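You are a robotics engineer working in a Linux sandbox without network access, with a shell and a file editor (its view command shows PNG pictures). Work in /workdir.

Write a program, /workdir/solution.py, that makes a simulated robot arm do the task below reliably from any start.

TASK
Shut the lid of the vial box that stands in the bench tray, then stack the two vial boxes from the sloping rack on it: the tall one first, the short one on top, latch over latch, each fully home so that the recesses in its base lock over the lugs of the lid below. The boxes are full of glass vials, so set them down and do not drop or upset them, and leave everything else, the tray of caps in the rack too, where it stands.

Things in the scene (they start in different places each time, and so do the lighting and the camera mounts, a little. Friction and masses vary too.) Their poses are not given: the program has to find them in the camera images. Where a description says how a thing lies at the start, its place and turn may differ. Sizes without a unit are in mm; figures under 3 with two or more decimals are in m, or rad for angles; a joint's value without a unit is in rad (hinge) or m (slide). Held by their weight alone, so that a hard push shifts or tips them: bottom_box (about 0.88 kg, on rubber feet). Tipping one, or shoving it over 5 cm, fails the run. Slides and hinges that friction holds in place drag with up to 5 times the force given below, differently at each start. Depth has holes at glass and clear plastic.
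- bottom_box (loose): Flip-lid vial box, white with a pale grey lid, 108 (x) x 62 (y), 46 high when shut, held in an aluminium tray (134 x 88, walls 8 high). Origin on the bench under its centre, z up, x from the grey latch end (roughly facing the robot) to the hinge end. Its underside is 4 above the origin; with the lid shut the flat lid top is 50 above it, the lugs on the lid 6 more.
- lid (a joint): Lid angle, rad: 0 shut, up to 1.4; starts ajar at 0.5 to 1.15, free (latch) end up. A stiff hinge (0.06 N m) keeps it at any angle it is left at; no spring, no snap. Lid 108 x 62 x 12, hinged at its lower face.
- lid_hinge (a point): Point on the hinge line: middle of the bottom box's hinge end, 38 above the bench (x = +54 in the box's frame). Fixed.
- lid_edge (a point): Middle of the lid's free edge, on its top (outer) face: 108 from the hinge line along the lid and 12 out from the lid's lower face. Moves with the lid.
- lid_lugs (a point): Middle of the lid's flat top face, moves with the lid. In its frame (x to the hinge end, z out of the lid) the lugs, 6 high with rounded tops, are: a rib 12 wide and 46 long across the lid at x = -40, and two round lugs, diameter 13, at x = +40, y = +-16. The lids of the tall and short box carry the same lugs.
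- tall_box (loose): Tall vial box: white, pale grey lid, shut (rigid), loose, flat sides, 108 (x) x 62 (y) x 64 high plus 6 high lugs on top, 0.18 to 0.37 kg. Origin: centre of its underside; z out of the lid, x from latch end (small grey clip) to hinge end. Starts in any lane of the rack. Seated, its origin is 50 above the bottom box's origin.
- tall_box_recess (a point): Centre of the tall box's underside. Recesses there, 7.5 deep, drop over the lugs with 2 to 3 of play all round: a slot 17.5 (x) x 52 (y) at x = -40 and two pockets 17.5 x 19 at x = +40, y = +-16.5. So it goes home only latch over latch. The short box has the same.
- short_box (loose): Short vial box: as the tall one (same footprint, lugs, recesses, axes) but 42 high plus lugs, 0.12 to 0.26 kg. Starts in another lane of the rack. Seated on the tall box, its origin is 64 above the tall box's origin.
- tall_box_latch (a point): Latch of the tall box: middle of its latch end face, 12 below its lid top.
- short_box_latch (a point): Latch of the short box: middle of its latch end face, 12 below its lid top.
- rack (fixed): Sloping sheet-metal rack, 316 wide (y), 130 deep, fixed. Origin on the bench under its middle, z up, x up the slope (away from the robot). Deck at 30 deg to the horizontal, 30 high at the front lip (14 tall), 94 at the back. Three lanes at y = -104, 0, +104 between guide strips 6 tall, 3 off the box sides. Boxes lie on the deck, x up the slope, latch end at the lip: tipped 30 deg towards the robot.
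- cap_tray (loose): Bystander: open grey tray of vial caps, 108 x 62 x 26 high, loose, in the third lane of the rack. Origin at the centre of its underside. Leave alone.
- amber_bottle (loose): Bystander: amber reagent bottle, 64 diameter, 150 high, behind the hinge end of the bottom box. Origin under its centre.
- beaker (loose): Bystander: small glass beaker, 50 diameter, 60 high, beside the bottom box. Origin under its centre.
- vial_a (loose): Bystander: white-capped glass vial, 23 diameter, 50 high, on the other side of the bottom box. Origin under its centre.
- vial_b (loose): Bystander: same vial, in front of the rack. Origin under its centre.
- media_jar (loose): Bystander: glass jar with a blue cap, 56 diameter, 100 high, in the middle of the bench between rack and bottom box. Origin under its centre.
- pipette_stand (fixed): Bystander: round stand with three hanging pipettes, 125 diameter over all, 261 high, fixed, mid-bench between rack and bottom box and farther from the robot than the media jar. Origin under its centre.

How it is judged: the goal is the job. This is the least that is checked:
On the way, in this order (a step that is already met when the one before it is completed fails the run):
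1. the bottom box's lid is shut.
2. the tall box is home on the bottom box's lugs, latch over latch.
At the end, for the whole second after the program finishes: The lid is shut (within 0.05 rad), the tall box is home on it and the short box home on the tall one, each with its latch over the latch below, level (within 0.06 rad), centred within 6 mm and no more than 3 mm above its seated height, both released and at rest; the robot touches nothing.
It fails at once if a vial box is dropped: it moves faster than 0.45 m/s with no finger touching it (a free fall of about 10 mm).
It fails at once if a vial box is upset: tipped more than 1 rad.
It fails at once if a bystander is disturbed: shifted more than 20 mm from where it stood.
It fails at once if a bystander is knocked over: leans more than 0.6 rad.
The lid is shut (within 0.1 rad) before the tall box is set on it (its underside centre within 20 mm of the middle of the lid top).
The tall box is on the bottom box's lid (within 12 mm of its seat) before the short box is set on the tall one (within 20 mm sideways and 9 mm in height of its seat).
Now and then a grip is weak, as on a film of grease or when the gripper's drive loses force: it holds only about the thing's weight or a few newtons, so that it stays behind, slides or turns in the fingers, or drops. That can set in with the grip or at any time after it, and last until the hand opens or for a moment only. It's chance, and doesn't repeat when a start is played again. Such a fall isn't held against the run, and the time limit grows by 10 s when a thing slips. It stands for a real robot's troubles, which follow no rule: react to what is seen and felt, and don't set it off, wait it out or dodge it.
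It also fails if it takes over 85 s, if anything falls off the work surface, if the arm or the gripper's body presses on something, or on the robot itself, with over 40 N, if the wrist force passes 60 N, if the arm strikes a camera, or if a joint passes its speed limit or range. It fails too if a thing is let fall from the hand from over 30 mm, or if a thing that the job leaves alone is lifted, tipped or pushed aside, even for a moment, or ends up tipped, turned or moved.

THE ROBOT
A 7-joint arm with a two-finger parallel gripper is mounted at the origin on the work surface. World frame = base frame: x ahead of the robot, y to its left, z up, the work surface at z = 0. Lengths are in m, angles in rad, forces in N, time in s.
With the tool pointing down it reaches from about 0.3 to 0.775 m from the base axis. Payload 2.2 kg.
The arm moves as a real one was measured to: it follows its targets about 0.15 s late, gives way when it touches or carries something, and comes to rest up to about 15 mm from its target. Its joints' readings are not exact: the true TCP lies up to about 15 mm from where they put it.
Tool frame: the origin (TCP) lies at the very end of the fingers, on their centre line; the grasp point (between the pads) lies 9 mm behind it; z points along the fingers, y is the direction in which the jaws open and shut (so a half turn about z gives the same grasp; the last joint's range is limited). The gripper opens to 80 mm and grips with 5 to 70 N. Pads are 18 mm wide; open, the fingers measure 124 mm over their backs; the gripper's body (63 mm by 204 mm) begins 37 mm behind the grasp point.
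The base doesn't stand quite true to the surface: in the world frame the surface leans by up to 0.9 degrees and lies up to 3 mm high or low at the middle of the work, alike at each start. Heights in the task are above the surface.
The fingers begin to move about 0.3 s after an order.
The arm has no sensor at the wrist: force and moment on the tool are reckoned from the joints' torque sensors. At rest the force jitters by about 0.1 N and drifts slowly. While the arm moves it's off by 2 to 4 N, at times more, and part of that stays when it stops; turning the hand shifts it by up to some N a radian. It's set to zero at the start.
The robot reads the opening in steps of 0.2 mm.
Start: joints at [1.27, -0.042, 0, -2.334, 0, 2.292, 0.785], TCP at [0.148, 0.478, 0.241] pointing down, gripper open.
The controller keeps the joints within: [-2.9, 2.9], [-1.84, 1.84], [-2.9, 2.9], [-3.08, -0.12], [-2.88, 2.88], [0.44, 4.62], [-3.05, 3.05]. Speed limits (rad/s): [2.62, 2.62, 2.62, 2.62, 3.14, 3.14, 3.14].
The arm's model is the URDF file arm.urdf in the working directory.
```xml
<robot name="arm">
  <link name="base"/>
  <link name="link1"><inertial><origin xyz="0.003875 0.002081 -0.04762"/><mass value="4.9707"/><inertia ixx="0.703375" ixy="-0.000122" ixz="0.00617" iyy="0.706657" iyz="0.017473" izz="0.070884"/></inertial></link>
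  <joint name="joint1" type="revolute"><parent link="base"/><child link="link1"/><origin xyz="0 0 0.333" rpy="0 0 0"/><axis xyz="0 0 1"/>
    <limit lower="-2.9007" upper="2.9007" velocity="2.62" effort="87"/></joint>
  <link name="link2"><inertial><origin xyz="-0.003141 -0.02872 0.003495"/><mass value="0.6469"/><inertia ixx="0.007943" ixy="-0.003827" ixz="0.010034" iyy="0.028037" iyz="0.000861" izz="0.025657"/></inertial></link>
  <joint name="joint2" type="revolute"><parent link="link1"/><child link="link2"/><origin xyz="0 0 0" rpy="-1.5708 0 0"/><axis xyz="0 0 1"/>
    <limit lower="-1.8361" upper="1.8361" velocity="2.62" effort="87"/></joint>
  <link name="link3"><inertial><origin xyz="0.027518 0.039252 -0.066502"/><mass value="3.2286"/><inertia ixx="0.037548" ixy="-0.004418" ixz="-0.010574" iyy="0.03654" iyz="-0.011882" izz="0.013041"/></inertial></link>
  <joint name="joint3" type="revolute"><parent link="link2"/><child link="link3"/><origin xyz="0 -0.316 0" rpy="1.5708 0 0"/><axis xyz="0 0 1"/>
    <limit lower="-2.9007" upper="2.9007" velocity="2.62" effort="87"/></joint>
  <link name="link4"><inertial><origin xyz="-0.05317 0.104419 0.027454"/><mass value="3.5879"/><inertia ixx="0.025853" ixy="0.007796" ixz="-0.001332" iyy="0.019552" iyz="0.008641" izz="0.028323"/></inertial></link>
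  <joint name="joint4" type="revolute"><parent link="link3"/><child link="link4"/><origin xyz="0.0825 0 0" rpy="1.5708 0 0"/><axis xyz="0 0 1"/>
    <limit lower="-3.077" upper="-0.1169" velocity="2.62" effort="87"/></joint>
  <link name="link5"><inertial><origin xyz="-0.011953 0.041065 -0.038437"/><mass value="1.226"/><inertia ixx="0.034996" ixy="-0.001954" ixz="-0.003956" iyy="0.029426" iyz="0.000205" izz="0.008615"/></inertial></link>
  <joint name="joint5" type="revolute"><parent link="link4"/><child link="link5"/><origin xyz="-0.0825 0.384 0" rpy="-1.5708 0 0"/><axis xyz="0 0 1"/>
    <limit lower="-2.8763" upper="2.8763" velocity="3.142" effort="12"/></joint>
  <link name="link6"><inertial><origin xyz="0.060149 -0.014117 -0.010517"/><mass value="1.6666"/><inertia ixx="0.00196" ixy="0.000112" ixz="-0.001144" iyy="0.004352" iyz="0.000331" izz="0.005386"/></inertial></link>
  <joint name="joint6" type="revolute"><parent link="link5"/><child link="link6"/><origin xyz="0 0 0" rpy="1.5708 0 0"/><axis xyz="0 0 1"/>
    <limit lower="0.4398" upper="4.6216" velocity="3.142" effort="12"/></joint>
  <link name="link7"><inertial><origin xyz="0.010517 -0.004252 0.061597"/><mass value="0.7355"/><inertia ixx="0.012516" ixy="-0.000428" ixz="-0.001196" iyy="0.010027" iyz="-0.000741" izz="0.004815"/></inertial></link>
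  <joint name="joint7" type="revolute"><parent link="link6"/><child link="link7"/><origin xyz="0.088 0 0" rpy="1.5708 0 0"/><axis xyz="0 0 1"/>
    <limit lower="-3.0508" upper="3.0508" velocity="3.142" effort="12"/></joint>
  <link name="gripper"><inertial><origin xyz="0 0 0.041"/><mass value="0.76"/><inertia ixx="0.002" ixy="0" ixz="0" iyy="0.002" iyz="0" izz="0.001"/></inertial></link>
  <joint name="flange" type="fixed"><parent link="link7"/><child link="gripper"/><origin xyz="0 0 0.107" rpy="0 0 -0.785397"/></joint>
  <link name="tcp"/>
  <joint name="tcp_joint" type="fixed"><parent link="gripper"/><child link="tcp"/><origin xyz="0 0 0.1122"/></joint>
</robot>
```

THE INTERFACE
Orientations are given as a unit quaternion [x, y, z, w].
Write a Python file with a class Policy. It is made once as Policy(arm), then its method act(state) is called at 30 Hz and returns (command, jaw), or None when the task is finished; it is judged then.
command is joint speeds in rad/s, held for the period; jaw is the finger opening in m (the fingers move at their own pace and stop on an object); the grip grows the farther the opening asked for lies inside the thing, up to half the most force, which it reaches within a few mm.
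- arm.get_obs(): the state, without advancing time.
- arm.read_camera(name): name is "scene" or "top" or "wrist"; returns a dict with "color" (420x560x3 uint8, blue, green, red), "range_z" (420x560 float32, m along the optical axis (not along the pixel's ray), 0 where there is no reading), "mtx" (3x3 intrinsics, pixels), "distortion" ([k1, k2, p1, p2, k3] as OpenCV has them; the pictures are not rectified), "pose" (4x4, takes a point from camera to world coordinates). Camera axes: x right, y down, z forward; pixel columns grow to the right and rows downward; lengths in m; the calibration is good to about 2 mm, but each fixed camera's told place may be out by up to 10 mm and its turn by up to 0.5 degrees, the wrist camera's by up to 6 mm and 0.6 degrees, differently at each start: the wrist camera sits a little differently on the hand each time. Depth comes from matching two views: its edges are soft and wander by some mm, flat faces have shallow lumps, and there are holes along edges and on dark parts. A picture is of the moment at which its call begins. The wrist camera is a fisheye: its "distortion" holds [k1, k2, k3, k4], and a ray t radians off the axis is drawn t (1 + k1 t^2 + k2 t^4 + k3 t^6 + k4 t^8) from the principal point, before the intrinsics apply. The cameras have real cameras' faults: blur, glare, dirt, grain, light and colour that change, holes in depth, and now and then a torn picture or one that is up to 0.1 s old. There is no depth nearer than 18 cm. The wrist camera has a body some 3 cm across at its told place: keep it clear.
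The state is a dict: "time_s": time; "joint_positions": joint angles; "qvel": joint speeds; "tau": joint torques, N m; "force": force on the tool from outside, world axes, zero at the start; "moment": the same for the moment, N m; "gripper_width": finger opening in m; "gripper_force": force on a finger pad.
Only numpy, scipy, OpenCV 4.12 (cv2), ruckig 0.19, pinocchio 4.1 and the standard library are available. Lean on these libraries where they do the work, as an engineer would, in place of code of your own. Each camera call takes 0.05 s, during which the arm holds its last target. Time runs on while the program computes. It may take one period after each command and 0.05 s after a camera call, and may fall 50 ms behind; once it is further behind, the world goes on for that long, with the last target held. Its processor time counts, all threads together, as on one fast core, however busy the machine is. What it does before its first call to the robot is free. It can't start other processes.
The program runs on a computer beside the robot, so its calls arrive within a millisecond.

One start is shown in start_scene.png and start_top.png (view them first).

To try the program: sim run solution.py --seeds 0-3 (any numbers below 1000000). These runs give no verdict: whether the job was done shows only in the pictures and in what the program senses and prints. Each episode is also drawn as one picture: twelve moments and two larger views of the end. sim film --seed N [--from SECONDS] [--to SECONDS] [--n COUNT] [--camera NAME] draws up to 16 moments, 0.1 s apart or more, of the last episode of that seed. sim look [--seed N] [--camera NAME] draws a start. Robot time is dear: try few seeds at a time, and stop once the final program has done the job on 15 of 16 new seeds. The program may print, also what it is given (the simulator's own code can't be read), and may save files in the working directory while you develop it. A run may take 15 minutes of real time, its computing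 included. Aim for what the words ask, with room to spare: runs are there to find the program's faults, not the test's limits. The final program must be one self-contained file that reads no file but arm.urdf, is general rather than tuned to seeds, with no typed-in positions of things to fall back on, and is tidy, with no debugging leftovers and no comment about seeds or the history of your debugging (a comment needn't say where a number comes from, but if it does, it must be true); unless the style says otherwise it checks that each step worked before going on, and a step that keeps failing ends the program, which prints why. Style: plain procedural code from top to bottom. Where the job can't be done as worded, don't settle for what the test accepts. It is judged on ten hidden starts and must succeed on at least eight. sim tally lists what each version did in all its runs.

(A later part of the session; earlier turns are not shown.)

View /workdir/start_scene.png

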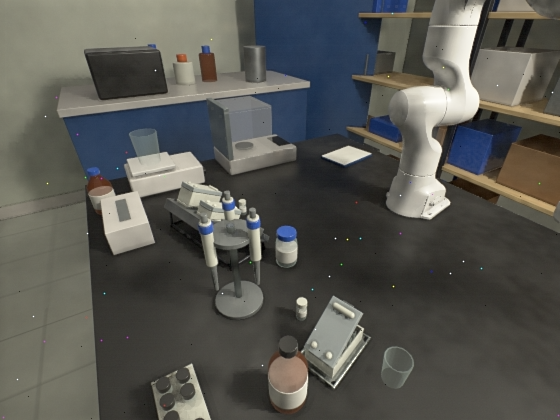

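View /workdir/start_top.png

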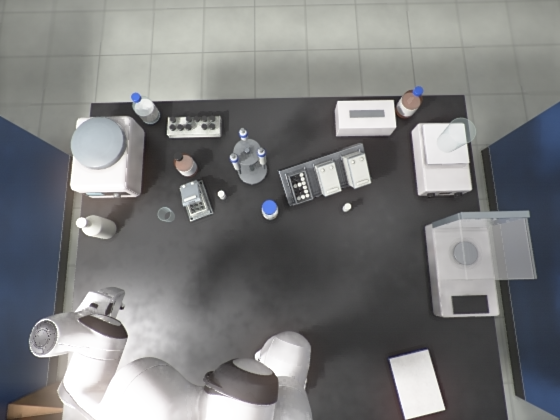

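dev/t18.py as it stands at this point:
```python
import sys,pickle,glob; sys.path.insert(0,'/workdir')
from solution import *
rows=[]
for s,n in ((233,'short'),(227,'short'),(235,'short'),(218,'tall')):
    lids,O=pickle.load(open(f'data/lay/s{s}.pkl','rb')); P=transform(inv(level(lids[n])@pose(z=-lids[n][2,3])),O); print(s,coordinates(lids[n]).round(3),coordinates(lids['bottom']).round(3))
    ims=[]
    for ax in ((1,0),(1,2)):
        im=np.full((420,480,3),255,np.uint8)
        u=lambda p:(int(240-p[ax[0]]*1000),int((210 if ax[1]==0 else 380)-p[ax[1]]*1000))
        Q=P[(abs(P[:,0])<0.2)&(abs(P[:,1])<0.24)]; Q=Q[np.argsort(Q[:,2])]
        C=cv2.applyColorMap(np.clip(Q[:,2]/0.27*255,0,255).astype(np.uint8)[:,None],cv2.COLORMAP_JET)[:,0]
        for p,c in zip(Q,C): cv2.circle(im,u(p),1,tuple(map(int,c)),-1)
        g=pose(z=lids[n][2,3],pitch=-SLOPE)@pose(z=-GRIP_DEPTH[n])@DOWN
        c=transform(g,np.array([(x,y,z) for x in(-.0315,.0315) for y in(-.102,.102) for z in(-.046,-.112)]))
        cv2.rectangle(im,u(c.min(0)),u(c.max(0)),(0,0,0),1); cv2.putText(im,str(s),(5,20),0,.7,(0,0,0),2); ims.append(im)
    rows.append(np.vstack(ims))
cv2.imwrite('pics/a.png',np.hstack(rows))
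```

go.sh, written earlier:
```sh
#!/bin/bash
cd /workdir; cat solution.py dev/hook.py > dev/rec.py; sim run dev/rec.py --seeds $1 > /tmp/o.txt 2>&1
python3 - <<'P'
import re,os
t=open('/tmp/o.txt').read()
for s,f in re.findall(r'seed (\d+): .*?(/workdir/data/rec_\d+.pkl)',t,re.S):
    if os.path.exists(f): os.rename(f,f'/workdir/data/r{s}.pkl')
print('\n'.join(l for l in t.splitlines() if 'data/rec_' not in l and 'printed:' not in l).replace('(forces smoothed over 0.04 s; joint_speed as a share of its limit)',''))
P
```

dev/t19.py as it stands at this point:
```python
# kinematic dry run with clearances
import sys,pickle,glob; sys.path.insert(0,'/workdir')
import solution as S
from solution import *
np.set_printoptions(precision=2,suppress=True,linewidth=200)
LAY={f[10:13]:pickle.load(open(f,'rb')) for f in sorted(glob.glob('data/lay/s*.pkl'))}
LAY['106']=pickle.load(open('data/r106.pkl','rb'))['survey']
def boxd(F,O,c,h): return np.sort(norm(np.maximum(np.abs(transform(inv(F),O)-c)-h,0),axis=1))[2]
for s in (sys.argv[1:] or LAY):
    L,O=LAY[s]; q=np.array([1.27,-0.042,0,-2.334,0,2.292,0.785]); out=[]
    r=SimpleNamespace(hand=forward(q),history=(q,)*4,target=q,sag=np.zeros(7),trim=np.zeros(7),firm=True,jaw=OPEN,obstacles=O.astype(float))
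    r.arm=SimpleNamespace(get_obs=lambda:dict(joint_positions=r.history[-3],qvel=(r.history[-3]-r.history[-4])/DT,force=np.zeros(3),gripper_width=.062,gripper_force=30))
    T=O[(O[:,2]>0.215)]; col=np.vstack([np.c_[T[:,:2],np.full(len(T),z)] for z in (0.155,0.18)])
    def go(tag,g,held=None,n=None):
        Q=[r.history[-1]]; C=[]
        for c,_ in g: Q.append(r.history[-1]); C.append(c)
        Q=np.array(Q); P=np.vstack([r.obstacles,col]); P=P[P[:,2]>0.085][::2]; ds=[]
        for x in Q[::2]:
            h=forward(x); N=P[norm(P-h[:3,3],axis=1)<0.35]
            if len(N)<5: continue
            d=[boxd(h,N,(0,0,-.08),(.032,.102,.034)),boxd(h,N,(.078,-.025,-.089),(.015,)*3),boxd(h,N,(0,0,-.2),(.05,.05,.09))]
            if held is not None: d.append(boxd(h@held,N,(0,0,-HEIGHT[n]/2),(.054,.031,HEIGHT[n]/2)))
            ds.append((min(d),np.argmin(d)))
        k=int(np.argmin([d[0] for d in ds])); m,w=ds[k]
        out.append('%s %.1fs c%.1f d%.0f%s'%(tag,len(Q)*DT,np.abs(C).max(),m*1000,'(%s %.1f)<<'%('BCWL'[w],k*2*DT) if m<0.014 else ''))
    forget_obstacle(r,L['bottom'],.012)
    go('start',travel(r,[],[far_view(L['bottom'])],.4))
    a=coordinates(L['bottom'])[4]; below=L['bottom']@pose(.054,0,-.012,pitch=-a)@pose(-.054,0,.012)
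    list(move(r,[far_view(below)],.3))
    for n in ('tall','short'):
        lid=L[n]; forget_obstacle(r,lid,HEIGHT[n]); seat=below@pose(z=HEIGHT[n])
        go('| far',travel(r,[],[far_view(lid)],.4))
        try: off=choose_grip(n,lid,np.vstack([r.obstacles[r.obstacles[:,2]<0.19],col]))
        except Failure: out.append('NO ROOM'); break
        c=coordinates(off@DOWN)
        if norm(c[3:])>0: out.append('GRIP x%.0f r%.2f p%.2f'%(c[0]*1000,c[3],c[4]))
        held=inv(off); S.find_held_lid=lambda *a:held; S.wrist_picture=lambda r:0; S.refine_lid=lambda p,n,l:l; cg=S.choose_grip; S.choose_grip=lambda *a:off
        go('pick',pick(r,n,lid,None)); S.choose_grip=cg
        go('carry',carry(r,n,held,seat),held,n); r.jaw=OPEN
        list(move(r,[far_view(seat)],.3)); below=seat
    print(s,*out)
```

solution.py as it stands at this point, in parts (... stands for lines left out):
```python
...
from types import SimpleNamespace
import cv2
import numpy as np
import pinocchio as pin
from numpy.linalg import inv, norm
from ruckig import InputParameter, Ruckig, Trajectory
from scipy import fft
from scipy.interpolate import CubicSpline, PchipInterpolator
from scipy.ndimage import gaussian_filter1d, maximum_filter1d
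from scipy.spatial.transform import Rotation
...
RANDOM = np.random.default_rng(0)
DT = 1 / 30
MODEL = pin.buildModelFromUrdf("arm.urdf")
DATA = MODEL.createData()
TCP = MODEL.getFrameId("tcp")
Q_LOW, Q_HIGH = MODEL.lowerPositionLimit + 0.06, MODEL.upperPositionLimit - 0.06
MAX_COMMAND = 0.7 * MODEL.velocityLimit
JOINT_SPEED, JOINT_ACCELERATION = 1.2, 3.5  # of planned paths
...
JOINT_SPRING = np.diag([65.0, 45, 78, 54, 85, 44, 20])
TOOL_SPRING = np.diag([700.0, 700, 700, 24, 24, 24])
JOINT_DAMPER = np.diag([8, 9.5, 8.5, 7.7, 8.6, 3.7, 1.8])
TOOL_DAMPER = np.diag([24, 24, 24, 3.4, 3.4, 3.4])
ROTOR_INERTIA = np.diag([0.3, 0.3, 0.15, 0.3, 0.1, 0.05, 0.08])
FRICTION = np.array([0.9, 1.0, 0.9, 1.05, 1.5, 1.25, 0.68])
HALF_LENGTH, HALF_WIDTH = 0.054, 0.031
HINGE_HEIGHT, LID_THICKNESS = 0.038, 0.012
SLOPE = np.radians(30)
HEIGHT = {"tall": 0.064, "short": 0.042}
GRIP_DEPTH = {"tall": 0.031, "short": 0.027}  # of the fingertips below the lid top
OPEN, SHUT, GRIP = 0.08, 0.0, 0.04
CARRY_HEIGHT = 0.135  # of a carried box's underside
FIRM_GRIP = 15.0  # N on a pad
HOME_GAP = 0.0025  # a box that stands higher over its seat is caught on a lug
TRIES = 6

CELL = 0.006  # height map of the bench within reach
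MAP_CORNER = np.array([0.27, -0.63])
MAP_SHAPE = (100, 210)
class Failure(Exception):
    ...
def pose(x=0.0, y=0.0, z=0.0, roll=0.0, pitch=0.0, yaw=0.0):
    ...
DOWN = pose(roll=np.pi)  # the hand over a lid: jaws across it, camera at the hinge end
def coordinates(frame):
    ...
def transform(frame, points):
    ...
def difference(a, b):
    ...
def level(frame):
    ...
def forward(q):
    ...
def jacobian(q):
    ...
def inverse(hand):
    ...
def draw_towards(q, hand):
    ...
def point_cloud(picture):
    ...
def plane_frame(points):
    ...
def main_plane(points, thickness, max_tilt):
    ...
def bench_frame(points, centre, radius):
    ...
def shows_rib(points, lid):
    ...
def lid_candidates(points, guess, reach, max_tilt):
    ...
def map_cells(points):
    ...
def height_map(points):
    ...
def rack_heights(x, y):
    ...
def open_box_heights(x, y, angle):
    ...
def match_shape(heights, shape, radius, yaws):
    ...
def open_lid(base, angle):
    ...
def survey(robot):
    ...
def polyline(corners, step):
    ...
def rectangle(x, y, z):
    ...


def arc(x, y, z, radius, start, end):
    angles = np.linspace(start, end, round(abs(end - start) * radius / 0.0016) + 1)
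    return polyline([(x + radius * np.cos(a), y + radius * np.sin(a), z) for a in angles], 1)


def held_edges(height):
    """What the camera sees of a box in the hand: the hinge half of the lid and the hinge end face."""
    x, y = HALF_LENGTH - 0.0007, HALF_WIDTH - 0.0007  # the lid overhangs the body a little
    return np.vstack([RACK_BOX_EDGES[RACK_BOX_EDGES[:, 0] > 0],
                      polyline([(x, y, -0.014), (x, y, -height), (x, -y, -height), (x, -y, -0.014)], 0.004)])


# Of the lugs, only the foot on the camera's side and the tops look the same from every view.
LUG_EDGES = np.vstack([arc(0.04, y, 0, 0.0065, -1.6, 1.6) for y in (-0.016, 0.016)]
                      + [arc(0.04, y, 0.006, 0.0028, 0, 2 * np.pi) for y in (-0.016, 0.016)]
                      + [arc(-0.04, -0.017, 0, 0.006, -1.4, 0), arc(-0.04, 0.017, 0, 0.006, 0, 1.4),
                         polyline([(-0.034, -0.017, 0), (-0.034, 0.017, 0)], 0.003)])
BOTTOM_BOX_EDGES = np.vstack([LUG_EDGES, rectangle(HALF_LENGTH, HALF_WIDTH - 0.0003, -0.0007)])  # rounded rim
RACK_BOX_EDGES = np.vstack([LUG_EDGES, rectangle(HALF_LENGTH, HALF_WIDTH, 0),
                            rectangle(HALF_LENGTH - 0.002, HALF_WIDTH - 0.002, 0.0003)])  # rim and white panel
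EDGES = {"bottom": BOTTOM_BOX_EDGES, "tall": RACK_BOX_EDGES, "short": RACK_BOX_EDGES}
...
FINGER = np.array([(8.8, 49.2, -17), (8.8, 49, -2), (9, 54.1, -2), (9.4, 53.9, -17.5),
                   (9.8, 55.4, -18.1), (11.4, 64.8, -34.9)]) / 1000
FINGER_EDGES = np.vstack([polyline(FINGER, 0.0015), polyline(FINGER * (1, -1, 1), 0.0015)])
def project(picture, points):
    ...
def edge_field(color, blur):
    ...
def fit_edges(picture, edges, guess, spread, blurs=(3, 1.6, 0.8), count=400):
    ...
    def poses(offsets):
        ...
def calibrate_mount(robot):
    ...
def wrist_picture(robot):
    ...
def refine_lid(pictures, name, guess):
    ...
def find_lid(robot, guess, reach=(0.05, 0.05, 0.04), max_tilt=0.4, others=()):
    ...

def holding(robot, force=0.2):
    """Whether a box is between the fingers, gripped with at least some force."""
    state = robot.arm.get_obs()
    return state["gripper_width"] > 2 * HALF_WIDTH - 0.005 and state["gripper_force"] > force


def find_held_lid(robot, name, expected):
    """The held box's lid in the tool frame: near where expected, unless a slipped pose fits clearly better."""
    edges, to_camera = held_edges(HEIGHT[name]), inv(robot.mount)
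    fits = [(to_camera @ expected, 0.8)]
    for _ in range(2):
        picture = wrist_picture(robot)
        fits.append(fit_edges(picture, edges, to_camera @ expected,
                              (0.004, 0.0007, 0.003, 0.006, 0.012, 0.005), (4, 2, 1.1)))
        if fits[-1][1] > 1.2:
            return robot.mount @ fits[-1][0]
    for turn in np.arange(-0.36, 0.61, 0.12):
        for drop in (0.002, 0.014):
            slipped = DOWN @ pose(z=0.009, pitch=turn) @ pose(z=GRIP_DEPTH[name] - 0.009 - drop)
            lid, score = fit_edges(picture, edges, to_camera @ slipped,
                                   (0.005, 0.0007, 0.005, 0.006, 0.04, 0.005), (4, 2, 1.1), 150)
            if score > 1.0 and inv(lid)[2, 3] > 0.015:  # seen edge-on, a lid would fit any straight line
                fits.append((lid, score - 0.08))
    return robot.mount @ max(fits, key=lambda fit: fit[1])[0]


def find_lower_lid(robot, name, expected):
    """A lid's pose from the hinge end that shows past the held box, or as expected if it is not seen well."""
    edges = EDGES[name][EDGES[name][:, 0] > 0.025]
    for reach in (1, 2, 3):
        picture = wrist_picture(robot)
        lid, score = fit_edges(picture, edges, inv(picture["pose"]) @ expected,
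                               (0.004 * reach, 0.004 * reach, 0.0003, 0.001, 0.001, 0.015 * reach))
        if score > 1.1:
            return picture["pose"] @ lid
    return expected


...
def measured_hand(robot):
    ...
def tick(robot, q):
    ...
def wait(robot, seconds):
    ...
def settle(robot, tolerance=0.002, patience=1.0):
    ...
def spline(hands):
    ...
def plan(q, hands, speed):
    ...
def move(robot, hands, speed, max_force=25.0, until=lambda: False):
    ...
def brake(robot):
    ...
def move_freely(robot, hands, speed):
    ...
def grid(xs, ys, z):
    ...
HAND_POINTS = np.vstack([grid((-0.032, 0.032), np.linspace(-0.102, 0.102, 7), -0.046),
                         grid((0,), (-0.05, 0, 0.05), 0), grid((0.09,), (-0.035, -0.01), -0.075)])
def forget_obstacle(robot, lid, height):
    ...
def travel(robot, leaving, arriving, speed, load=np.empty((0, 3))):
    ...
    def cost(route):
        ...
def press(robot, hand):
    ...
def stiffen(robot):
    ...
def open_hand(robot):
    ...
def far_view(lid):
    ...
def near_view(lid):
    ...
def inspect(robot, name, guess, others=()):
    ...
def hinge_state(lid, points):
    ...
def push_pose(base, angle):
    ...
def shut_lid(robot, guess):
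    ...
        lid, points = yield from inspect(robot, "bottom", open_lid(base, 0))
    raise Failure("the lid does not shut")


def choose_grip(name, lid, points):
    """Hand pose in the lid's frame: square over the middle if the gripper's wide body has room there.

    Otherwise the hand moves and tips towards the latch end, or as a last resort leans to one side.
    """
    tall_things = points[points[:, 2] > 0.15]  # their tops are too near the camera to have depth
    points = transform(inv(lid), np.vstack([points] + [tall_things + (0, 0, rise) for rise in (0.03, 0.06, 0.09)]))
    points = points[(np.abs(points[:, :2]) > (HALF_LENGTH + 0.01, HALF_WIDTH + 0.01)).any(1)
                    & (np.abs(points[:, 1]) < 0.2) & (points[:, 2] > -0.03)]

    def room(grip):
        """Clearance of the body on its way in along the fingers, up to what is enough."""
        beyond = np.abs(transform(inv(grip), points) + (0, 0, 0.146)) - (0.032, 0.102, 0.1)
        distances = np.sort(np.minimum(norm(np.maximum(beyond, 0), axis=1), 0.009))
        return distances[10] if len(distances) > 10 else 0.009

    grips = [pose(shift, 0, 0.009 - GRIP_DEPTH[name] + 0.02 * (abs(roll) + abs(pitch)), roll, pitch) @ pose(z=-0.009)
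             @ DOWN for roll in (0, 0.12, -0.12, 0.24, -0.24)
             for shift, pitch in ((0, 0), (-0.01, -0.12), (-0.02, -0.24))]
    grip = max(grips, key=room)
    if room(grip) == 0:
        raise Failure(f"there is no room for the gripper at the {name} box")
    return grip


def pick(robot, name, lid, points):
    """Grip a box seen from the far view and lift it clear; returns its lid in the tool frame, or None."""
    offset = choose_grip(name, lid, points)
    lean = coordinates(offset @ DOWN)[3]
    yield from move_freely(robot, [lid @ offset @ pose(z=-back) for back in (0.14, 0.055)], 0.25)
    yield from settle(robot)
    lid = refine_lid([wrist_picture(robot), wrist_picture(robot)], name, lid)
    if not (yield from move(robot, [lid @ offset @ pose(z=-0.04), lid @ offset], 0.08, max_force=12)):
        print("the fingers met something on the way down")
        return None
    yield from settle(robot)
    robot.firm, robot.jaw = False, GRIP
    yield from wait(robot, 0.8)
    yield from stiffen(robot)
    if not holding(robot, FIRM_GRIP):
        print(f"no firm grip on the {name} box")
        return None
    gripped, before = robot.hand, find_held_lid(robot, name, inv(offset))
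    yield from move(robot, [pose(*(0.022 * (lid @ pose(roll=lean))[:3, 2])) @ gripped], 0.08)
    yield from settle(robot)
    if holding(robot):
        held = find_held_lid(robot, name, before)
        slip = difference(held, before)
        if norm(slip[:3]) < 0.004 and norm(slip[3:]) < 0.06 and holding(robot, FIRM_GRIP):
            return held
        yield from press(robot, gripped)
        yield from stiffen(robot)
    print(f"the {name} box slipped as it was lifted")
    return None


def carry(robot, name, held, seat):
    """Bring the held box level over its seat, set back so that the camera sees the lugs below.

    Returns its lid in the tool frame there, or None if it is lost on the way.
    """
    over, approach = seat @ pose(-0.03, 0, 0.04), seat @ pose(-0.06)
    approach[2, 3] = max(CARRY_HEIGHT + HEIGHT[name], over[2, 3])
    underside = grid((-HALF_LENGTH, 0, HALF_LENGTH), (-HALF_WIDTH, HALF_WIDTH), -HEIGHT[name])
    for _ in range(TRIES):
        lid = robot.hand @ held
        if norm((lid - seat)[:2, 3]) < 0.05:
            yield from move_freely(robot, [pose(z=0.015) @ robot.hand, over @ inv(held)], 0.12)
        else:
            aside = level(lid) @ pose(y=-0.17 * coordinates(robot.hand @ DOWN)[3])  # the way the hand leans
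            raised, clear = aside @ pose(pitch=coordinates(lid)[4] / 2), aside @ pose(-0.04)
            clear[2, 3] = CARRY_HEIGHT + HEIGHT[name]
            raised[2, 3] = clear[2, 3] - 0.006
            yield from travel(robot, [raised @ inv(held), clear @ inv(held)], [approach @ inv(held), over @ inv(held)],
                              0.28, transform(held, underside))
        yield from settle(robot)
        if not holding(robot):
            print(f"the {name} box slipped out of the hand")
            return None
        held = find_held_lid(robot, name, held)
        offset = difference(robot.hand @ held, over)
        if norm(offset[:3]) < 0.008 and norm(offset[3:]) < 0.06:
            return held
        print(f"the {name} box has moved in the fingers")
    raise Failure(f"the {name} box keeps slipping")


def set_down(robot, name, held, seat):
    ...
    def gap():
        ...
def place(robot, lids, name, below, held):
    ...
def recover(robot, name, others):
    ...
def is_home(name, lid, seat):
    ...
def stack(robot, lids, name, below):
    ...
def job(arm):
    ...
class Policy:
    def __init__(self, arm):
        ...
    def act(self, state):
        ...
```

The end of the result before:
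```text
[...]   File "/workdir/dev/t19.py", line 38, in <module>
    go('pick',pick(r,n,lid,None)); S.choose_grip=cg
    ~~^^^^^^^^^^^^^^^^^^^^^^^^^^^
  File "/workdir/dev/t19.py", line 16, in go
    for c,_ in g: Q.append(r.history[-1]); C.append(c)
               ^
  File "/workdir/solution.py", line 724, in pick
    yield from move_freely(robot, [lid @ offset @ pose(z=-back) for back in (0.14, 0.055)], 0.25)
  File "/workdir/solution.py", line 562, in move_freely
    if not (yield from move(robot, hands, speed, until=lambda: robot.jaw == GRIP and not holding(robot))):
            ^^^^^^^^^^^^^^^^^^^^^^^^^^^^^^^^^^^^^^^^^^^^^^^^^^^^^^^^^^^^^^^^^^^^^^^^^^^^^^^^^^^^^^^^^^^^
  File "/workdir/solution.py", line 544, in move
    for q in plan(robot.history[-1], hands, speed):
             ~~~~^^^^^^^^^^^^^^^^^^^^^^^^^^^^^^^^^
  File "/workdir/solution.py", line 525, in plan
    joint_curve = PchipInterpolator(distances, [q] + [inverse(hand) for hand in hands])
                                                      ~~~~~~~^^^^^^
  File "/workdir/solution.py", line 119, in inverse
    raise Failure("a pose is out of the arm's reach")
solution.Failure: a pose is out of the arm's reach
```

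```bash
cd /workdir && python3 - <<'E'
s=open('solution.py').read()
def rep(a,b):
    global s
    assert s.count(a)==1,a
    s=s.replace(a,b)
rep('''    yield from move_freely(robot, [lid @ offset @ pose(z=-back) for back in (0.14, 0.055)], 0.25)
''','''    if abs(lean) > 0.01:
        yield from move_freely(robot, [far_view(lid @ pose(y=-SIDESTEP * lean))], 0.25)
    yield from move_freely(robot, [lid @ offset @ pose(z=-0.055)], 0.25)
''')
rep("pose(y=-0.17 * coordinates(robot.hand @ DOWN)[3])  # the way the hand leans","pose(y=-SIDESTEP * coordinates(robot.hand @ DOWN)[3])")
rep("FIRM_GRIP = 15.0","SIDESTEP = 0.17  # m per rad of the hand's sideways lean, on its way to and from a box\nFIRM_GRIP = 15.0")
open('solution.py','w').write(s)
t=open('dev/t19.py').read()
t=t.replace("if norm(c[3:])>0:","if FORCE: off=pose(FORCE[0],0,0.009-GRIP_DEPTH[n]+0.005,FORCE[1],FORCE[2])@pose(z=-0.009)@DOWN\n        elif norm(c[3:])>0.01:")
t=t.replace("def boxd","import os; FORCE=eval(os.environ.get('F','0'))\ndef boxd")
t=t.replace("        go('pick',pick(r,n,lid,None)); S.choose_grip=cg\n","        try: go('pick',pick(r,n,lid,None))\n        except Failure as e: out.append('IKFAIL r%.2f'%norm(lid[:2,3])); break\n        finally: S.choose_grip=cg\n")
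open('dev/t19.py','w').write(t)
E
(python3 dev/t19.py > /tmp/d0.txt & F="(-0.02,0,-0.24)" python3 dev/t19.py > /tmp/d1.txt & F="(0,0.24,0)" python3 dev/t19.py > /tmp/d2.txt & F="(0,-0.24,0)" python3 dev/t19.py > /tmp/d3.txt & wait); cat /tmp/d0.txt; for i in 1 2 3; do echo == $i; grep -oE "pick [0-9.]+s c[0-9.]+|IKFAIL r[0-9.]+" /tmp/d$i.txt | sed 's/pick //' | tr '\n' ';'; done
```

```text
200 start 3.2s c1.1 d70 | far 2.3s c0.9 d29 pick 4.3s c1.3 d32 carry 4.0s c1.6 d32 | far 2.0s c1.0 d68 pick 4.4s c1.3 d48 carry 3.7s c1.5 d39
201 start 2.6s c1.0 d123 | far 1.9s c1.1 d122 pick 4.7s c1.4 d31 carry 4.0s c1.8 d31 | far 1.6s c1.2 d174 pick 4.7s c1.4 d59 carry 3.6s c1.8 d44
202 start 2.8s c1.0 d94 | far 2.1s c0.9 d70 pick 4.6s c1.3 d34 carry 3.9s c1.7 d29 | far 1.9s c0.9 d76 pick 4.5s c1.2 d46 carry 3.6s c1.6 d38
203 start 2.8s c1.0 d72 | far 1.8s c0.9 d34 pick 4.5s c1.3 d40 carry 3.7s c1.8 d33 | far 2.3s c0.9 d54 pick 4.2s c1.2 d48 carry 4.0s c1.3 d39
204 start 3.1s c1.0 d95 | far 2.7s c0.8 d53 pick 4.3s c1.3 d29 carry 4.6s c1.7 d39 | far 2.2s c0.9 d96 pick 5.2s c1.8 d42 carry 5.2s c1.8 d38
205 start 3.3s c1.1 d86 | far 2.5s c0.8 d41 pick 4.4s c1.2 d63 carry 4.3s c1.8 d33 | far 2.0s c0.8 d52 pick 4.4s c1.2 d23 carry 3.8s c1.4 d23
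206 start 3.2s c1.0 d56 | far 2.2s c0.9 d39 pick 4.5s c1.2 d61 carry 4.0s c1.6 d32 | far 2.7s c0.8 d42 pick 4.3s c1.2 d38 carry 4.5s c1.5 d38
207 start 3.1s c1.0 d58 | far 2.7s c0.8 d40 pick 4.4s c1.3 d33 carry 4.6s c1.7 d32 | far 2.5s c0.8 d66 pick 4.5s c1.3 d51 carry 4.2s c1.4 d38
208 start 2.7s c1.0 d162 | far 2.1s c1.2 d126 pick 4.8s c1.4 d33 carry 4.1s c1.7 d29 | far 2.3s c1.1 d163 pick 4.4s c1.3 d44 carry 4.2s c1.7 d38
209 start 2.1s c0.8 d87 | far 1.9s c1.0 d37 pick 4.5s c1.2 d35 carry 3.6s c1.8 d32 | far 2.1s c0.8 d47 pick 4.4s c1.3 d95 carry 3.8s c1.4 d41
210 start 2.2s c0.8 d96 | far 2.0s c1.2 d113 pick 6.9s c2.2 d33 carry 5.3s c1.7 d30 | far 2.1s c1.2 d97 pick 4.6s c1.3 d42 carry 4.2s c1.7 d36
211 start 3.0s c1.2 d53 | far 2.5s c1.3 d64 pick 4.3s c1.2 d33 carry 4.3s c1.5 d36 | far 2.1s c1.3 d50 pick 4.3s c1.3 d51 carry 3.9s c1.4 d41
212 start 2.1s c0.9 d92 | far 1.9s c1.0 d105 pick 4.4s c1.3 d32 carry 3.7s c1.5 d37 | far 1.7s c1.1 d133 pick 4.6s c1.4 d78 carry 3.4s c1.8 d44
213 start 1.7s c1.2 d153 | far 2.2s c0.9 d71 pick 4.5s c1.2 d30 carry 3.9s c1.5 d33 | far 1.9s c0.9 d80 pick 4.5s c1.2 d70 carry 3.6s c1.4 d38
214 start 2.9s c0.9 d73 | far 1.5s c0.9 d88 pick 5.1s c1.3 d34 carry 3.0s c1.7 d31 | far 1.7s c0.8 d101 pick 4.8s c1.3 d48 carry 3.1s c1.8 d41
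215 start 3.0s c1.0 d119 | far 2.4s c1.1 d92 pick 4.3s c1.3 d33 carry 4.2s c1.6 d32 | far 2.1s c1.2 d99 pick 4.4s c1.3 d46 carry 3.9s c1.6 d40
216 start 2.7s c1.1 d155 | far 2.3s c0.9 d126 pick 4.4s c1.3 d33 carry 4.1s c1.8 d28 | far 2.1s c0.9 d146 pick 4.4s c1.3 d52 carry 3.7s c1.2 d42
217 start 2.9s c0.9 d83 | far 2.0s c1.0 d49 pick 4.5s c1.3 d64 carry 3.7s c1.8 d32 | far 2.5s c0.9 d59 GRIP x-9 r-0.00 p-0.12 pick 4.3s c1.3 d15 carry 4.2s c1.4 d25
218 start 2.8s c1.0 d61 | far 1.6s c0.8 d39 pick 4.5s c1.2 d10(B 2.3)<< carry 3.3s c1.7 d10(B 0.7)<< | far 1.9s c0.8 d72 pick 4.4s c1.2 d48 carry 3.4s c1.4 d39
219 start 2.1s c0.8 d70 | far 2.3s c1.3 d48 pick 4.7s c1.3 d29 carry 4.7s c1.5 d34 | far 2.1s c1.2 d58 pick 6.2s c1.8 d74 carry 5.5s c1.5 d43
220 start 1.9s c0.8 d93 | far 2.3s c1.1 d87 pick 4.6s c1.3 d33 carry 4.5s c1.7 d35 | far 2.0s c1.2 d112 pick 5.5s c1.8 d48 carry 5.3s c1.8 d38
221 start 3.1s c1.1 d100 | far 2.1s c1.1 d97 pick 6.9s c1.8 d31 carry 7.7s c1.6 d31 | far 2.3s c1.0 d94 pick 4.7s c1.4 d89 carry 4.8s c1.7 d50
222 start 1.8s c0.9 d49 | far 2.2s c1.3 d41 pick 4.5s c1.3 d28 carry 4.4s c1.8 d34 | far 2.3s c1.3 d61 pick 4.2s c1.3 d87 carry 4.3s c1.5 d57
223 start 2.3s c0.8 d129 | far 2.1s c1.3 d96 pick 4.6s c1.3 d31 carry 4.0s c1.6 d34 | far 1.7s c0.8 d71 pick 4.8s c1.4 d44 carry 3.8s c1.6 d37
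224 start 2.2s c0.8 d158 | far 1.3s c0.8 d129 pick 5.2s c1.5 d64 carry 3.4s c1.6 d39 | far 1.8s c0.9 d133 pick 4.8s c1.3 d45 carry 3.2s c1.9 d38
225 start 3.0s c1.0 d153 | far 2.2s c1.2 d97 pick 6.1s c1.8 d22 carry 4.4s c1.5 d32 | far 2.4s c1.2 d89 pick 4.2s c1.3 d43 carry 4.2s c1.8 d39
226 start 2.7s c1.0 d62 | far 2.0s c0.9 d29 pick 4.4s c1.2 d34 carry 3.8s c1.8 d41 | far 1.9s c1.5 d46 pick 4.4s c1.2 d48 carry 3.5s c1.6 d33
227 start 1.8s c0.8 d152 | far 2.5s c0.8 d95 pick 4.4s c1.2 d34 carry 4.3s c1.8 d35 | far 2.2s c0.7 d84 pick 4.4s c1.2 d21 carry 4.0s c1.3 d14
228 start 2.6s c0.9 d57 | far 1.6s c0.9 d49 pick 4.7s c1.2 d32 carry 3.2s c1.7 d33 | far 2.1s c1.0 d70 pick 4.6s c1.4 d50 carry 4.2s c1.8 d39
229 start 2.9s c1.0 d132 | far 1.9s c1.2 d110 pick 4.9s c1.4 d10(B 4.1)<< carry 4.3s c1.8 d27 | far 2.0s c1.2 d80 pick 4.3s c1.3 d38 carry 3.7s c1.6 d37
230 start 1.6s c0.8 d147 | far 2.6s c0.9 d83 pick 4.4s c1.3 d30 carry 4.6s c1.6 d29 | far 2.3s c0.9 d130 pick 4.5s c1.4 d47 carry 4.4s c1.8 d38
231 start 1.9s c0.8 d141 | far 2.5s c0.9 d28 pick 4.3s c1.2 d62 carry 4.3s c1.6 d29 | far 2.0s c1.0 d50 pick 4.4s c1.2 d42 carry 3.8s c1.6 d36
232 start 2.0s c1.0 d130 | far 2.7s c0.9 d105 pick 4.6s c1.4 d60 carry 5.0s c1.8 d28 | far 2.1s c0.9 d126 pick 4.7s c1.3 d34 carry 3.8s c1.5 d34
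233 start 2.0s c0.9 d152 | far 2.3s c1.3 d40 pick 4.6s c1.3 d34 carry 4.1s c1.6 d31 | far 1.9s c0.8 d44 GRIP x-9 r-0.00 p-0.12 pick 4.7s c1.2 d15 carry 3.8s c1.3 d5(B 0.5)<<
234 start 2.8s c0.9 d77 | far 2.2s c1.2 d50 pick 4.4s c1.3 d33 carry 4.1s c1.8 d30 | far 1.9s c1.0 d59 pick 4.8s c1.4 d49 carry 4.1s c1.6 d38
235 start 2.4s c1.0 d124 | far 2.1s c0.7 d73 pick 4.5s c1.2 d31 carry 3.7s c1.4 d30 | far 2.3s c0.8 d78 pick 4.4s c1.2 d10(B 2.5)<< carry 4.0s c1.3 d15
236 start 2.4s c1.0 d87 | far 1.8s c1.1 d72 pick 4.4s c1.3 d34 carry 3.5s c1.6 d32 | far 1.6s c1.2 d102 pick 4.6s c1.4 d26 carry 3.3s c1.5 d34
237 start 3.2s c1.0 d57 | far 2.7s c1.1 d35 pick 4.2s c1.3 d31 carry 4.5s c1.7 d30 | far 2.4s c0.8 d40 pick 4.3s c1.3 d46 carry 4.1s c1.5 d36
238 start 2.9s c1.0 d142 | far 1.8s c0.8 d128 pick 4.6s c1.2 d36 carry 3.4s c1.8 d31 | far 2.0s c0.9 d142 pick 4.5s c1.3 d44 carry 3.6s c1.4 d35
239 start 2.9s c1.0 d100 | far 2.5s c1.0 d97 pick 4.5s c1.3 d62 carry 4.5s c1.8 d23 | far 2.0s c0.9 d110 pick 4.6s c1.2 d41 carry 3.7s c1.2 d37
106 start 2.1s c0.8 d70 | far 1.8s c0.8 d43 pick 4.5s c1.2 d34 carry 3.5s c1.6 d32 | far 1.6s c0.7 d49 GRIP x0 r0.24 p-0.00 pick 5.2s c1.3 d10(B 3.1)<< carry 4.6s c1.4 d10(B 0.0)<<
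== 1
4.6s c1.5;4.8s c1.6;5.3s c1.8;5.2s c1.4;4.9s c1.3;4.9s c1.2;== 2
5.2s c1.2;5.2s c1.3;5.3s c1.2;5.4s c1.2;5.4s c1.3;5.3s c1.5;5.3s c1.2;5.2s c1.2;5.1s c1.3;5.5s c1.4;5.2s c1.2;5.2s c1.3;5.2s c1.3;5.2s c1.2;5.3s c1.2;5.3s c1.3;5.4s c1.2;5.3s c1.2;5.3s c1.4;5.1s c1.4;6.0s c1.8;5.2s c1.3;5.2s c1.2;5.2s c1.2;5.1s c1.3;5.3s c1.3;5.3s c1.4;5.3s c1.3;6.9s c2.0;6.9s c2.2;5.2s c1.2;5.3s c1.2;5.2s c1.2;5.3s c1.2;5.3s c1.2;5.2s c1.2;5.2s c1.3;5.2s c1.2;5.2s c1.3;5.7s c1.4;5.2s c1.3;5.6s c1.3;6.4s c1.6;5.4s c1.6;5.1s c1.3;4.9s c1.3;5.4s c1.3;5.8s c1.6;6.1s c1.4;7.1s c2.1;5.8s c1.3;5.1s c1.3;5.2s c1.2;5.1s c1.3;5.1s c1.3;5.1s c1.3;6.6s c1.9;5.3s c1.2;5.6s c1.6;5.1s c1.3;5.2s c1.3;5.4s c1.3;5.0s c1.3;5.1s c1.4;5.5s c1.3;6.5s c1.9;5.7s c1.5;5.3s c1.5;5.2s c1.3;5.4s c1.5;5.4s c1.4;5.2s c1.4;5.1s c1.3;5.4s c1.3;5.2s c1.2;5.2s c1.2;5.6s c1.4;5.3s c1.2;5.3s c1.2;5.5s c1.4;5.2s c1.3;5.2s c1.3;== 3
5.0s c1.3;5.2s c1.3;5.5s c1.3;5.9s c1.8;5.5s c1.5;5.3s c1.4;5.5s c1.4;5.0s c1.3;5.0s c1.3;5.7s c1.4;5.0s c1.3;5.1s c1.3;5.2s c1.4;5.0s c1.3;5.3s c1.4;5.4s c1.4;6.1s c1.8;5.3s c1.4;5.3s c1.3;5.2s c1.2;6.5s c1.9;5.3s c1.5;5.0s c1.3;5.1s c1.3;5.2s c1.3;5.3s c1.3;5.3s c1.3;5.2s c1.5;5.4s c1.2;5.7s c1.4;5.1s c1.3;5.2s c1.4;5.2s c1.3;5.2s c1.4;5.4s c1.4;5.0s c1.3;5.1s c1.3;5.0s c1.3;5.5s c1.5;6.3s c1.7;5.4s c1.5;6.2s c1.7;6.5s c1.8;5.4s c1.3;5.3s c1.4;5.0s c1.3;5.4s c1.3;5.4s c1.2;7.9s c1.8;5.7s c1.3;6.0s c1.7;5.0s c1.3;5.1s c1.3;5.2s c1.2;5.2s c1.2;5.2s c1.2;6.7s c1.8;5.7s c1.6;5.4s c1.3;5.0s c1.3;5.2s c1.2;5.3s c1.2;5.2s c1.2;5.2s c1.2;5.3s c1.2;5.7s c1.4;5.4s c1.3;5.4s c1.5;5.1s c1.3;5.4s c1.3;5.3s c1.3;5.3s c1.2;5.2s c1.3;5.3s c1.3;5.0s c1.3;5.1s c1.3;5.9s c1.8;5.5s c1.4;5.4s c1.3;5.8s c1.6;5.2s c1.3;5.1s c1.3;
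Traceback (most recent call last):
  File "/workdir/dev/t19.py", line 43, in <module>
    go('carry',carry(r,n,held,seat),held,n); r.jaw=OPEN
    ~~^^^^^^^^^^^^^^^^^^^^^^^^^^^^^^^^^^^^^
  File "/workdir/dev/t19.py", line 17, in go
    for c,_ in g: Q.append(r.history[-1]); C.append(c)
               ^
  File "/workdir/solution.py", line 771, in carry
    yield from travel(robot, [raised @ inv(held), clear @ inv(held)], [approach @ inv(held), over @ inv(held)],
  File "/workdir/solution.py", line 606, in travel
    yield from move_freely(robot, leaving + min(routes, key=cost) + arriving, speed)
  File "/workdir/solution.py", line 563, in move_freely
    if not (yield from move(robot, hands, speed, until=lambda: robot.jaw == GRIP and not holding(robot))):
            ^^^^^^^^^^^^^^^^^^^^^^^^^^^^^^^^^^^^^^^^^^^^^^^^^^^^^^^^^^^^^^^^^^^^^^^^^^^^^^^^^^^^^^^^^^^^
  File "/workdir/solution.py", line 545, in move
    for q in plan(robot.history[-1], hands, speed):
             ~~~~^^^^^^^^^^^^^^^^^^^^^^^^^^^^^^^^^
  File "/workdir/solution.py", line 526, in plan
    joint_curve = PchipInterpolator(distances, [q] + [inverse(hand) for hand in hands])
                                                      ~~~~~~~^^^^^^
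  File "/workdir/solution.py", line 120, in inverse
    raise Failure("a pose is out of the arm's reach")
solution.Failure: a pose is out of the arm's reach
```

```bash
cd /workdir && python3 - <<'E'
s=open('solution.py').read()
def rep(a,b):
    global s
    assert s.count(a)==1,a
    s=s.replace(a,b)
def cut(a,b,new):
    global s
    i=s.index(a); j=s.index(b); s=s[:i]+new+s[j:]
rep("Otherwise the hand moves and tips towards the latch end, or","Otherwise the hand moves towards the latch end, or")
cut("    grips = [pose(shift","    grip = max(grips","""    grips = [pose(shift, 0, 0.009 - GRIP_DEPTH[name] + 0.02 * abs(lean), roll=lean) @ pose(z=-0.009) @ DOWN
             for lean in (0, 0.12, -0.12, 0.24, -0.24) for shift in (0, -0.01, -0.02, -0.03)]
""")
rep("aside @ pose(pitch=coordinates(lid)[4] / 2)","aside @ pose(-0.012, pitch=coordinates(lid)[4] / 2)")
cut("def held_edges(","# Of the lugs",'''def held_edges(height, lid):
    """What the camera sees of a box in the hand: the hinge half of the lid, and the end face if it shows."""
    top = RACK_BOX_EDGES[RACK_BOX_EDGES[:, 0] > 0]
    x, y = HALF_LENGTH - 0.0007, HALF_WIDTH - 0.0007  # the lid overhangs the body a little
    end_face = polyline([(x, y, -0.014), (x, y, -height), (x, -y, -height), (x, -y, -0.014)], 0.004)
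    return np.vstack([top, end_face]) if inv(lid)[0, 3] > x + 0.008 else top


''')
cut("def find_held_lid(","def find_lower_lid(",'''def find_held_lid(robot, name, expected):
    """The held box's lid in the tool frame: near where expected, unless a slipped pose fits clearly better."""
    def fit(guess, spread, count):
        lid = inv(robot.mount) @ guess
        return fit_edges(picture, held_edges(HEIGHT[name], lid), lid, spread, (4, 2, 1.1), count)

    lean = abs(coordinates(DOWN @ expected)[3])  # a leaning grip may pull the box into line with the pads
    fits = [(inv(robot.mount) @ expected, 0.8)]
    for _ in range(2):
        picture = wrist_picture(robot)
        fits.append(fit(expected, (0.004, 0.0007 + 0.012 * lean, 0.003, 0.006 + 0.6 * lean, 0.012, 0.005), 400))
        if fits[-1][1] > 1.2:
            return robot.mount @ fits[-1][0]
    for turn in np.arange(-0.6, 0.49, 0.12):
        for drop in (0.002, 0.014):
            slipped = pose(z=-0.009, pitch=turn) @ pose(z=0.009) @ expected @ pose(z=-drop)
            lid, score = fit(slipped, (0.005, 0.0007, 0.005, 0.006, 0.04, 0.005), 150)
            if score > 1.0 and inv(lid)[2, 3] > 0.015:  # seen edge-on, a lid would fit any straight line
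                fits.append((lid, score - 0.08))
    return robot.mount @ max(fits, key=lambda fit: fit[1])[0]


''')
open('solution.py','w').write(s)
t=open('dev/t19.py').read()
t=t.replace("elif norm(c[3:])>0.01:","elif norm(c[3:])>0.01 or c[0]<-0.001:")
open('dev/t19.py','w').write(t)
E
(python3 dev/t19.py > /tmp/d0.txt & F="(-0.03,0,0)" python3 dev/t19.py > /tmp/d1.txt & wait); grep -E "GRIP|<<|FAIL|ROOM|^22[01]|^21[09]" /tmp/d0.txt;  grep -oE "(pick|carry) ([6-9]|1[0-9])[0-9.]+s c[0-9.]+|IKFAIL r[0-9.]+" /tmp/d1.txt | tr '\n' ';'; wc -l /tmp/d?.txt; sed -i "s/for s,n in .*/for s,n in ((217,'short'),(229,'tall'),(221,'tall'),(210,'tall')):/" dev/t18.py; python3 dev/t18.py
```

View /workdir/pics/a.png

```text
210 start 2.2s c0.8 d96 | far 2.0s c1.2 d113 pick 6.9s c2.2 d33 carry 7.7s c1.8 d31 | far 2.1s c1.2 d97 pick 4.6s c1.3 d42 carry 4.3s c1.8 d36
217 start 2.9s c0.9 d83 | far 2.0s c1.0 d49 pick 4.5s c1.3 d64 carry 3.8s c1.8 d31 | far 2.5s c0.9 d59 GRIP x-10 r-0.00 p-0.00 pick 4.2s c1.2 d10(B 2.3)<< carry 4.2s c1.6 d19
218 start 2.8s c1.0 d61 | far 1.6s c0.8 d39 pick 4.5s c1.2 d10(B 2.3)<< carry 3.3s c1.8 d14(B 0.3)<< | far 1.9s c0.8 d72 pick 4.4s c1.2 d48 carry 3.4s c1.5 d39
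219 start 2.1s c0.8 d70 | far 2.3s c1.3 d48 pick 4.7s c1.3 d29 carry 4.7s c1.6 d34 | far 2.1s c1.2 d58 pick 6.2s c1.8 d74 carry 5.6s c1.5 d43
220 start 1.9s c0.8 d93 | far 2.3s c1.1 d87 pick 4.6s c1.3 d33 carry 4.6s c1.7 d35 | far 2.0s c1.2 d112 pick 5.5s c1.8 d48 carry 5.5s c1.8 d38
221 start 3.1s c1.1 d100 | far 2.1s c1.1 d97 pick 6.9s c1.8 d31 carry 7.4s c1.5 d32 | far 2.3s c1.0 d94 pick 4.7s c1.4 d89 carry 4.9s c1.8 d50
229 start 2.9s c1.0 d132 | far 1.9s c1.2 d110 pick 4.9s c1.4 d10(B 4.1)<< carry 4.5s c1.8 d27 | far 2.0s c1.2 d80 pick 4.3s c1.3 d38 carry 3.7s c1.8 d37
233 start 2.0s c0.9 d152 | far 2.3s c1.3 d40 pick 4.6s c1.3 d34 carry 4.1s c1.4 d31 | far 1.9s c0.8 d44 GRIP x-10 r-0.00 p-0.00 pick 4.5s c1.2 d9(B 3.9)<< carry 3.9s c1.4 d3(B 0.3)<<
235 start 2.4s c1.0 d124 | far 2.1s c0.7 d73 pick 4.5s c1.2 d31 carry 3.7s c1.4 d30 | far 2.3s c0.8 d78 pick 4.4s c1.2 d10(B 2.5)<< carry 3.9s c1.4 d19
106 start 2.1s c0.8 d70 | far 1.8s c0.8 d43 pick 4.5s c1.2 d34 carry 3.5s c1.6 d32 | far 1.6s c0.7 d49 GRIP x0 r0.24 p-0.00 pick 5.2s c1.3 d10(B 3.1)<< carry 4.5s c1.5 d10(B 0.0)<<
carry 6.1s c1.8;pick 6.7s c2.2;carry 7.4s c1.8;pick 6.2s c1.8;carry 6.3s c1.8;pick 6.8s c1.8;carry 7.0s c1.5;pick 6.6s c1.8;   41 /tmp/d0.txt
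   41 /tmp/d1.txt
   41 /tmp/d2.txt
   41 /tmp/d3.txt
  164 total
217 [ 0.55   0.429  0.093  0.    -0.524 -0.04 ] [ 0.557 -0.234  0.092  0.     1.12   0.15 ]
229 [ 0.519  0.109  0.112  0.    -0.524 -0.7  ] [ 0.524 -0.242  0.076  0.     0.55  -0.15 ]
221 [ 0.424  0.154  0.112  0.    -0.524 -0.4  ] [ 0.435 -0.354  0.092  0.     1.12  -0.3  ]
210 [ 0.422 -0.193  0.112  0.    -0.524  0.44 ] [ 0.566  0.154  0.076  0.     0.55  -0.15 ]
```

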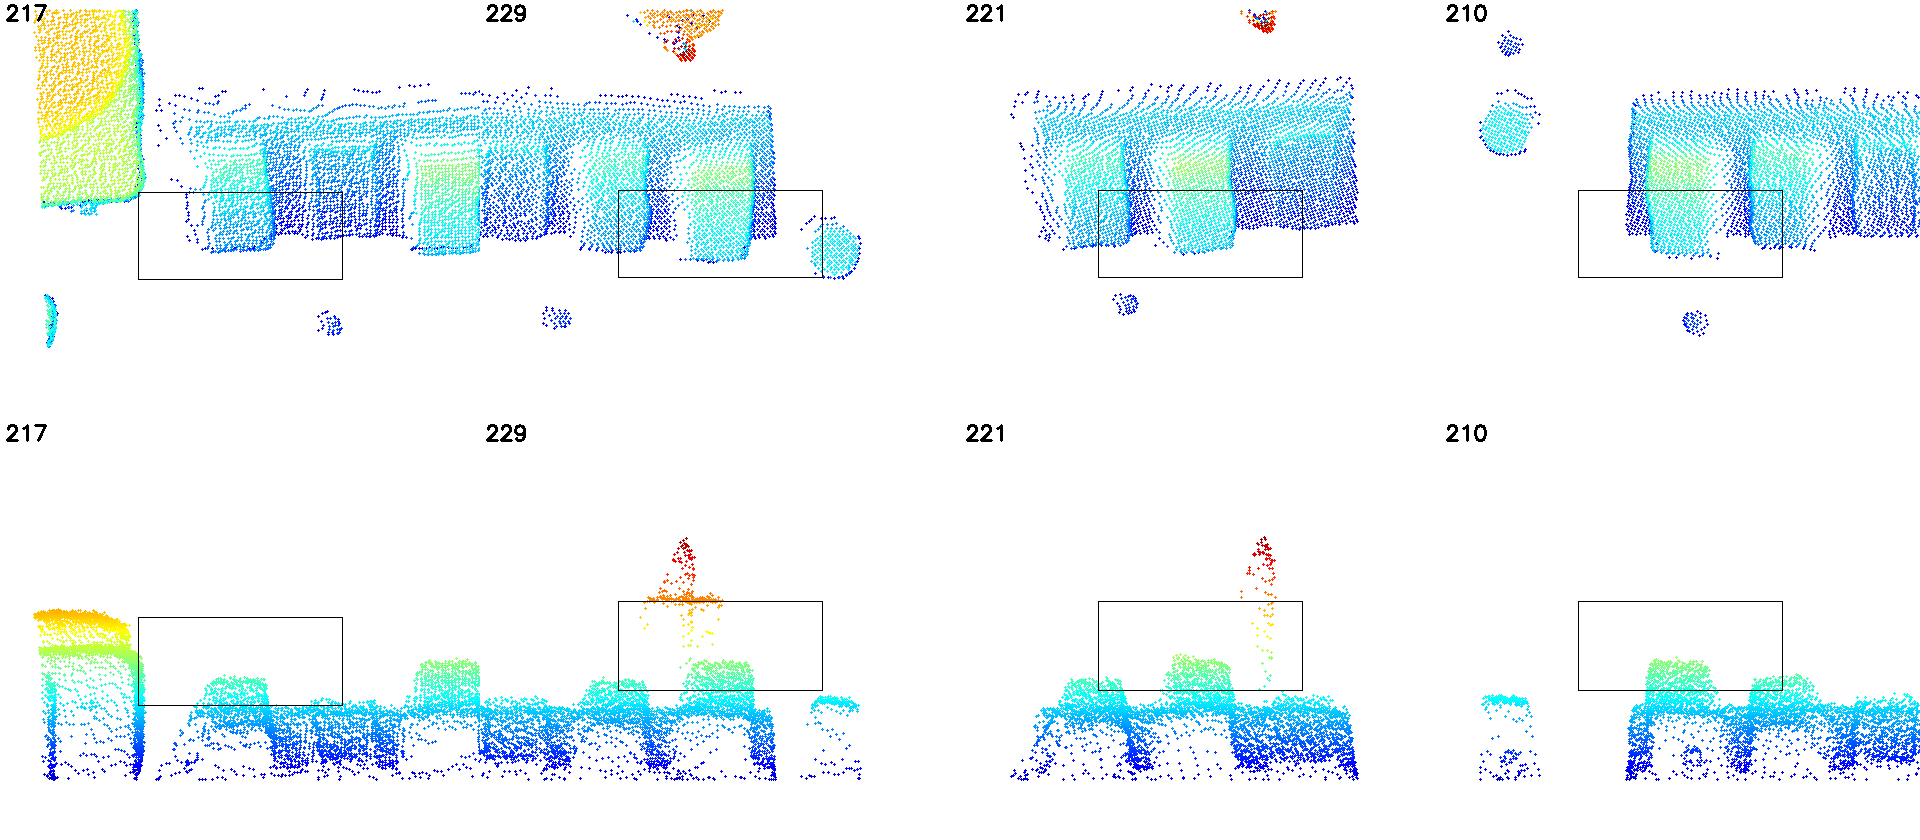

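```bash
cd /workdir && python3 - <<'E'
s=open('solution.py').read()
def rep(a,b):
    global s
    assert s.count(a)==1,a
    s=s.replace(a,b)
rep('''    tall_things = points[points[:, 2] > 0.15]  # their tops are too near the camera to have depth
    points = transform(inv(lid), np.vstack([points] + [tall_things + (0, 0, rise) for rise in (0.03, 0.06, 0.09)]))
''','''    # Tall things count as columns: their tops are too near the camera to have depth, and the hand rises past them.
    columns = [points[points[:, 2] > 0.15] + (0, 0, rise) for rise in (-0.03, 0.03, 0.06, 0.09)]
    points = transform(inv(lid), np.vstack([points] + columns))
''')
open('solution.py','w').write(s)
E
python3 dev/t19.py 233 106 227 218 235 217; dev/go.sh 106; dev/go.sh 233
```

```text
233 start 2.0s c0.9 d152 | far 2.3s c1.3 d40 pick 4.6s c1.3 d34 carry 4.1s c1.4 d31 | far 1.9s c0.8 d44 GRIP x-30 r-0.00 p-0.00 pick 4.6s c1.2 d19 carry 3.8s c1.4 d19
106 start 2.1s c0.8 d70 | far 1.8s c0.8 d43 pick 4.5s c1.2 d34 carry 3.5s c1.6 d32 | far 1.6s c0.7 d49 GRIP x0 r0.24 p-0.00 pick 5.2s c1.3 d10(B 3.1)<< carry 4.5s c1.5 d10(B 0.0)<<
227 start 1.8s c0.8 d152 | far 2.5s c0.8 d95 pick 4.4s c1.2 d34 carry 4.3s c1.8 d36 | far 2.2s c0.7 d84 pick 4.4s c1.2 d21 carry 4.0s c1.4 d19
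218 start 2.8s c1.0 d61 | far 1.6s c0.8 d39 pick 4.5s c1.2 d10(B 2.3)<< carry 3.3s c1.8 d14(B 0.3)<< | far 1.9s c0.8 d72 pick 4.4s c1.2 d48 carry 3.4s c1.5 d39
235 start 2.4s c1.0 d124 | far 2.1s c0.7 d73 pick 4.5s c1.2 d31 carry 3.7s c1.4 d30 | far 2.3s c0.8 d78 pick 4.4s c1.2 d10(B 2.5)<< carry 3.9s c1.4 d19
217 start 2.9s c0.9 d83 | far 2.0s c1.0 d49 pick 4.5s c1.3 d64 carry 3.8s c1.8 d31 | far 2.5s c0.9 d59 GRIP x-10 r-0.00 p-0.00 pick 4.2s c1.2 d10(B 2.3)<< carry 4.2s c1.6 d19
seed 106: ran (49.99 s, 2.33 s of it while the program computed)
  peaks : {'wrist_N': 13.19, 'joint_speed': 0.49}
      2.8 lid angle 0.850 rad
      9.8 lid angle -0.017 rad
     11.9 DEV grip [  0.   0. -31.  -0.  -0.   0.]
     21.7 DEV lower [ 0.2  0.4 -0.2  0.1  0.1 -5.1] score 1.24 0.05s
     25.1 the tall box stands -0.6 mm over its seat
     28.4 tall box: 3.2, 0.6, -0.6 mm from its seat, tilted 0.017, turned -0.001 rad
     30.3 DEV grip [  0.   2. -22. 240.  -0.   0.]
     35.8 DEV held [  -0.9    0.2   23.3 -230.    -4.8    0.3] change [-0.9 -3.2  0.7 10.  -4.7 -0.9] 0.1s
     41.7 DEV lower [ 1.  -2.4 -0.   0.   0.  -2. ] score 1.17 0.10s
     45.2 the short box stands -2.3 mm over its seat
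     48.6 short box: 0.7, 2.4, -0.2 mm from its seat, tilted 0.003, turned -0.002 rad
     48.6 done: the lid is shut and both boxes are home
seed 106 drawn, picture: /workdir/pics/film_84_106.png
1 run
seed 233: ran (49.0 s, 2.4 s of it while the program computed)
  peaks : {'wrist_N': 17.29, 'joint_speed': 0.45}
      2.7 lid angle 0.611 rad
      9.3 lid angle -0.001 rad
     11.8 DEV grip [  0.   0. -31.  -0.  -0.   0.]
     22.3 DEV lower [ 0.6  0.1 -0.1 -0.2  0.2  7.9] score 1.31 0.05s
     25.6 the tall box stands 0.5 mm over its seat
     28.8 tall box: 1.9, 0.6, 0.7 mm from its seat, tilted 0.008, turned -0.001 rad
     30.9 DEV grip [-30.   0. -27.  -0.  -0.   0.]
     41.2 DEV lower [ 0.4  1.3  0.1 -0.1  0.1  4.8] score 1.18 0.11s
     44.5 the short box stands 0.4 mm over its seat
     47.6 short box: 1.2, -0.4, 0.2 mm from its seat, tilted 0.007, turned -0.005 rad
     47.6 done: the lid is shut and both boxes are home
seed 233 drawn, picture: /workdir/pics/film_85_233.png
1 run
```

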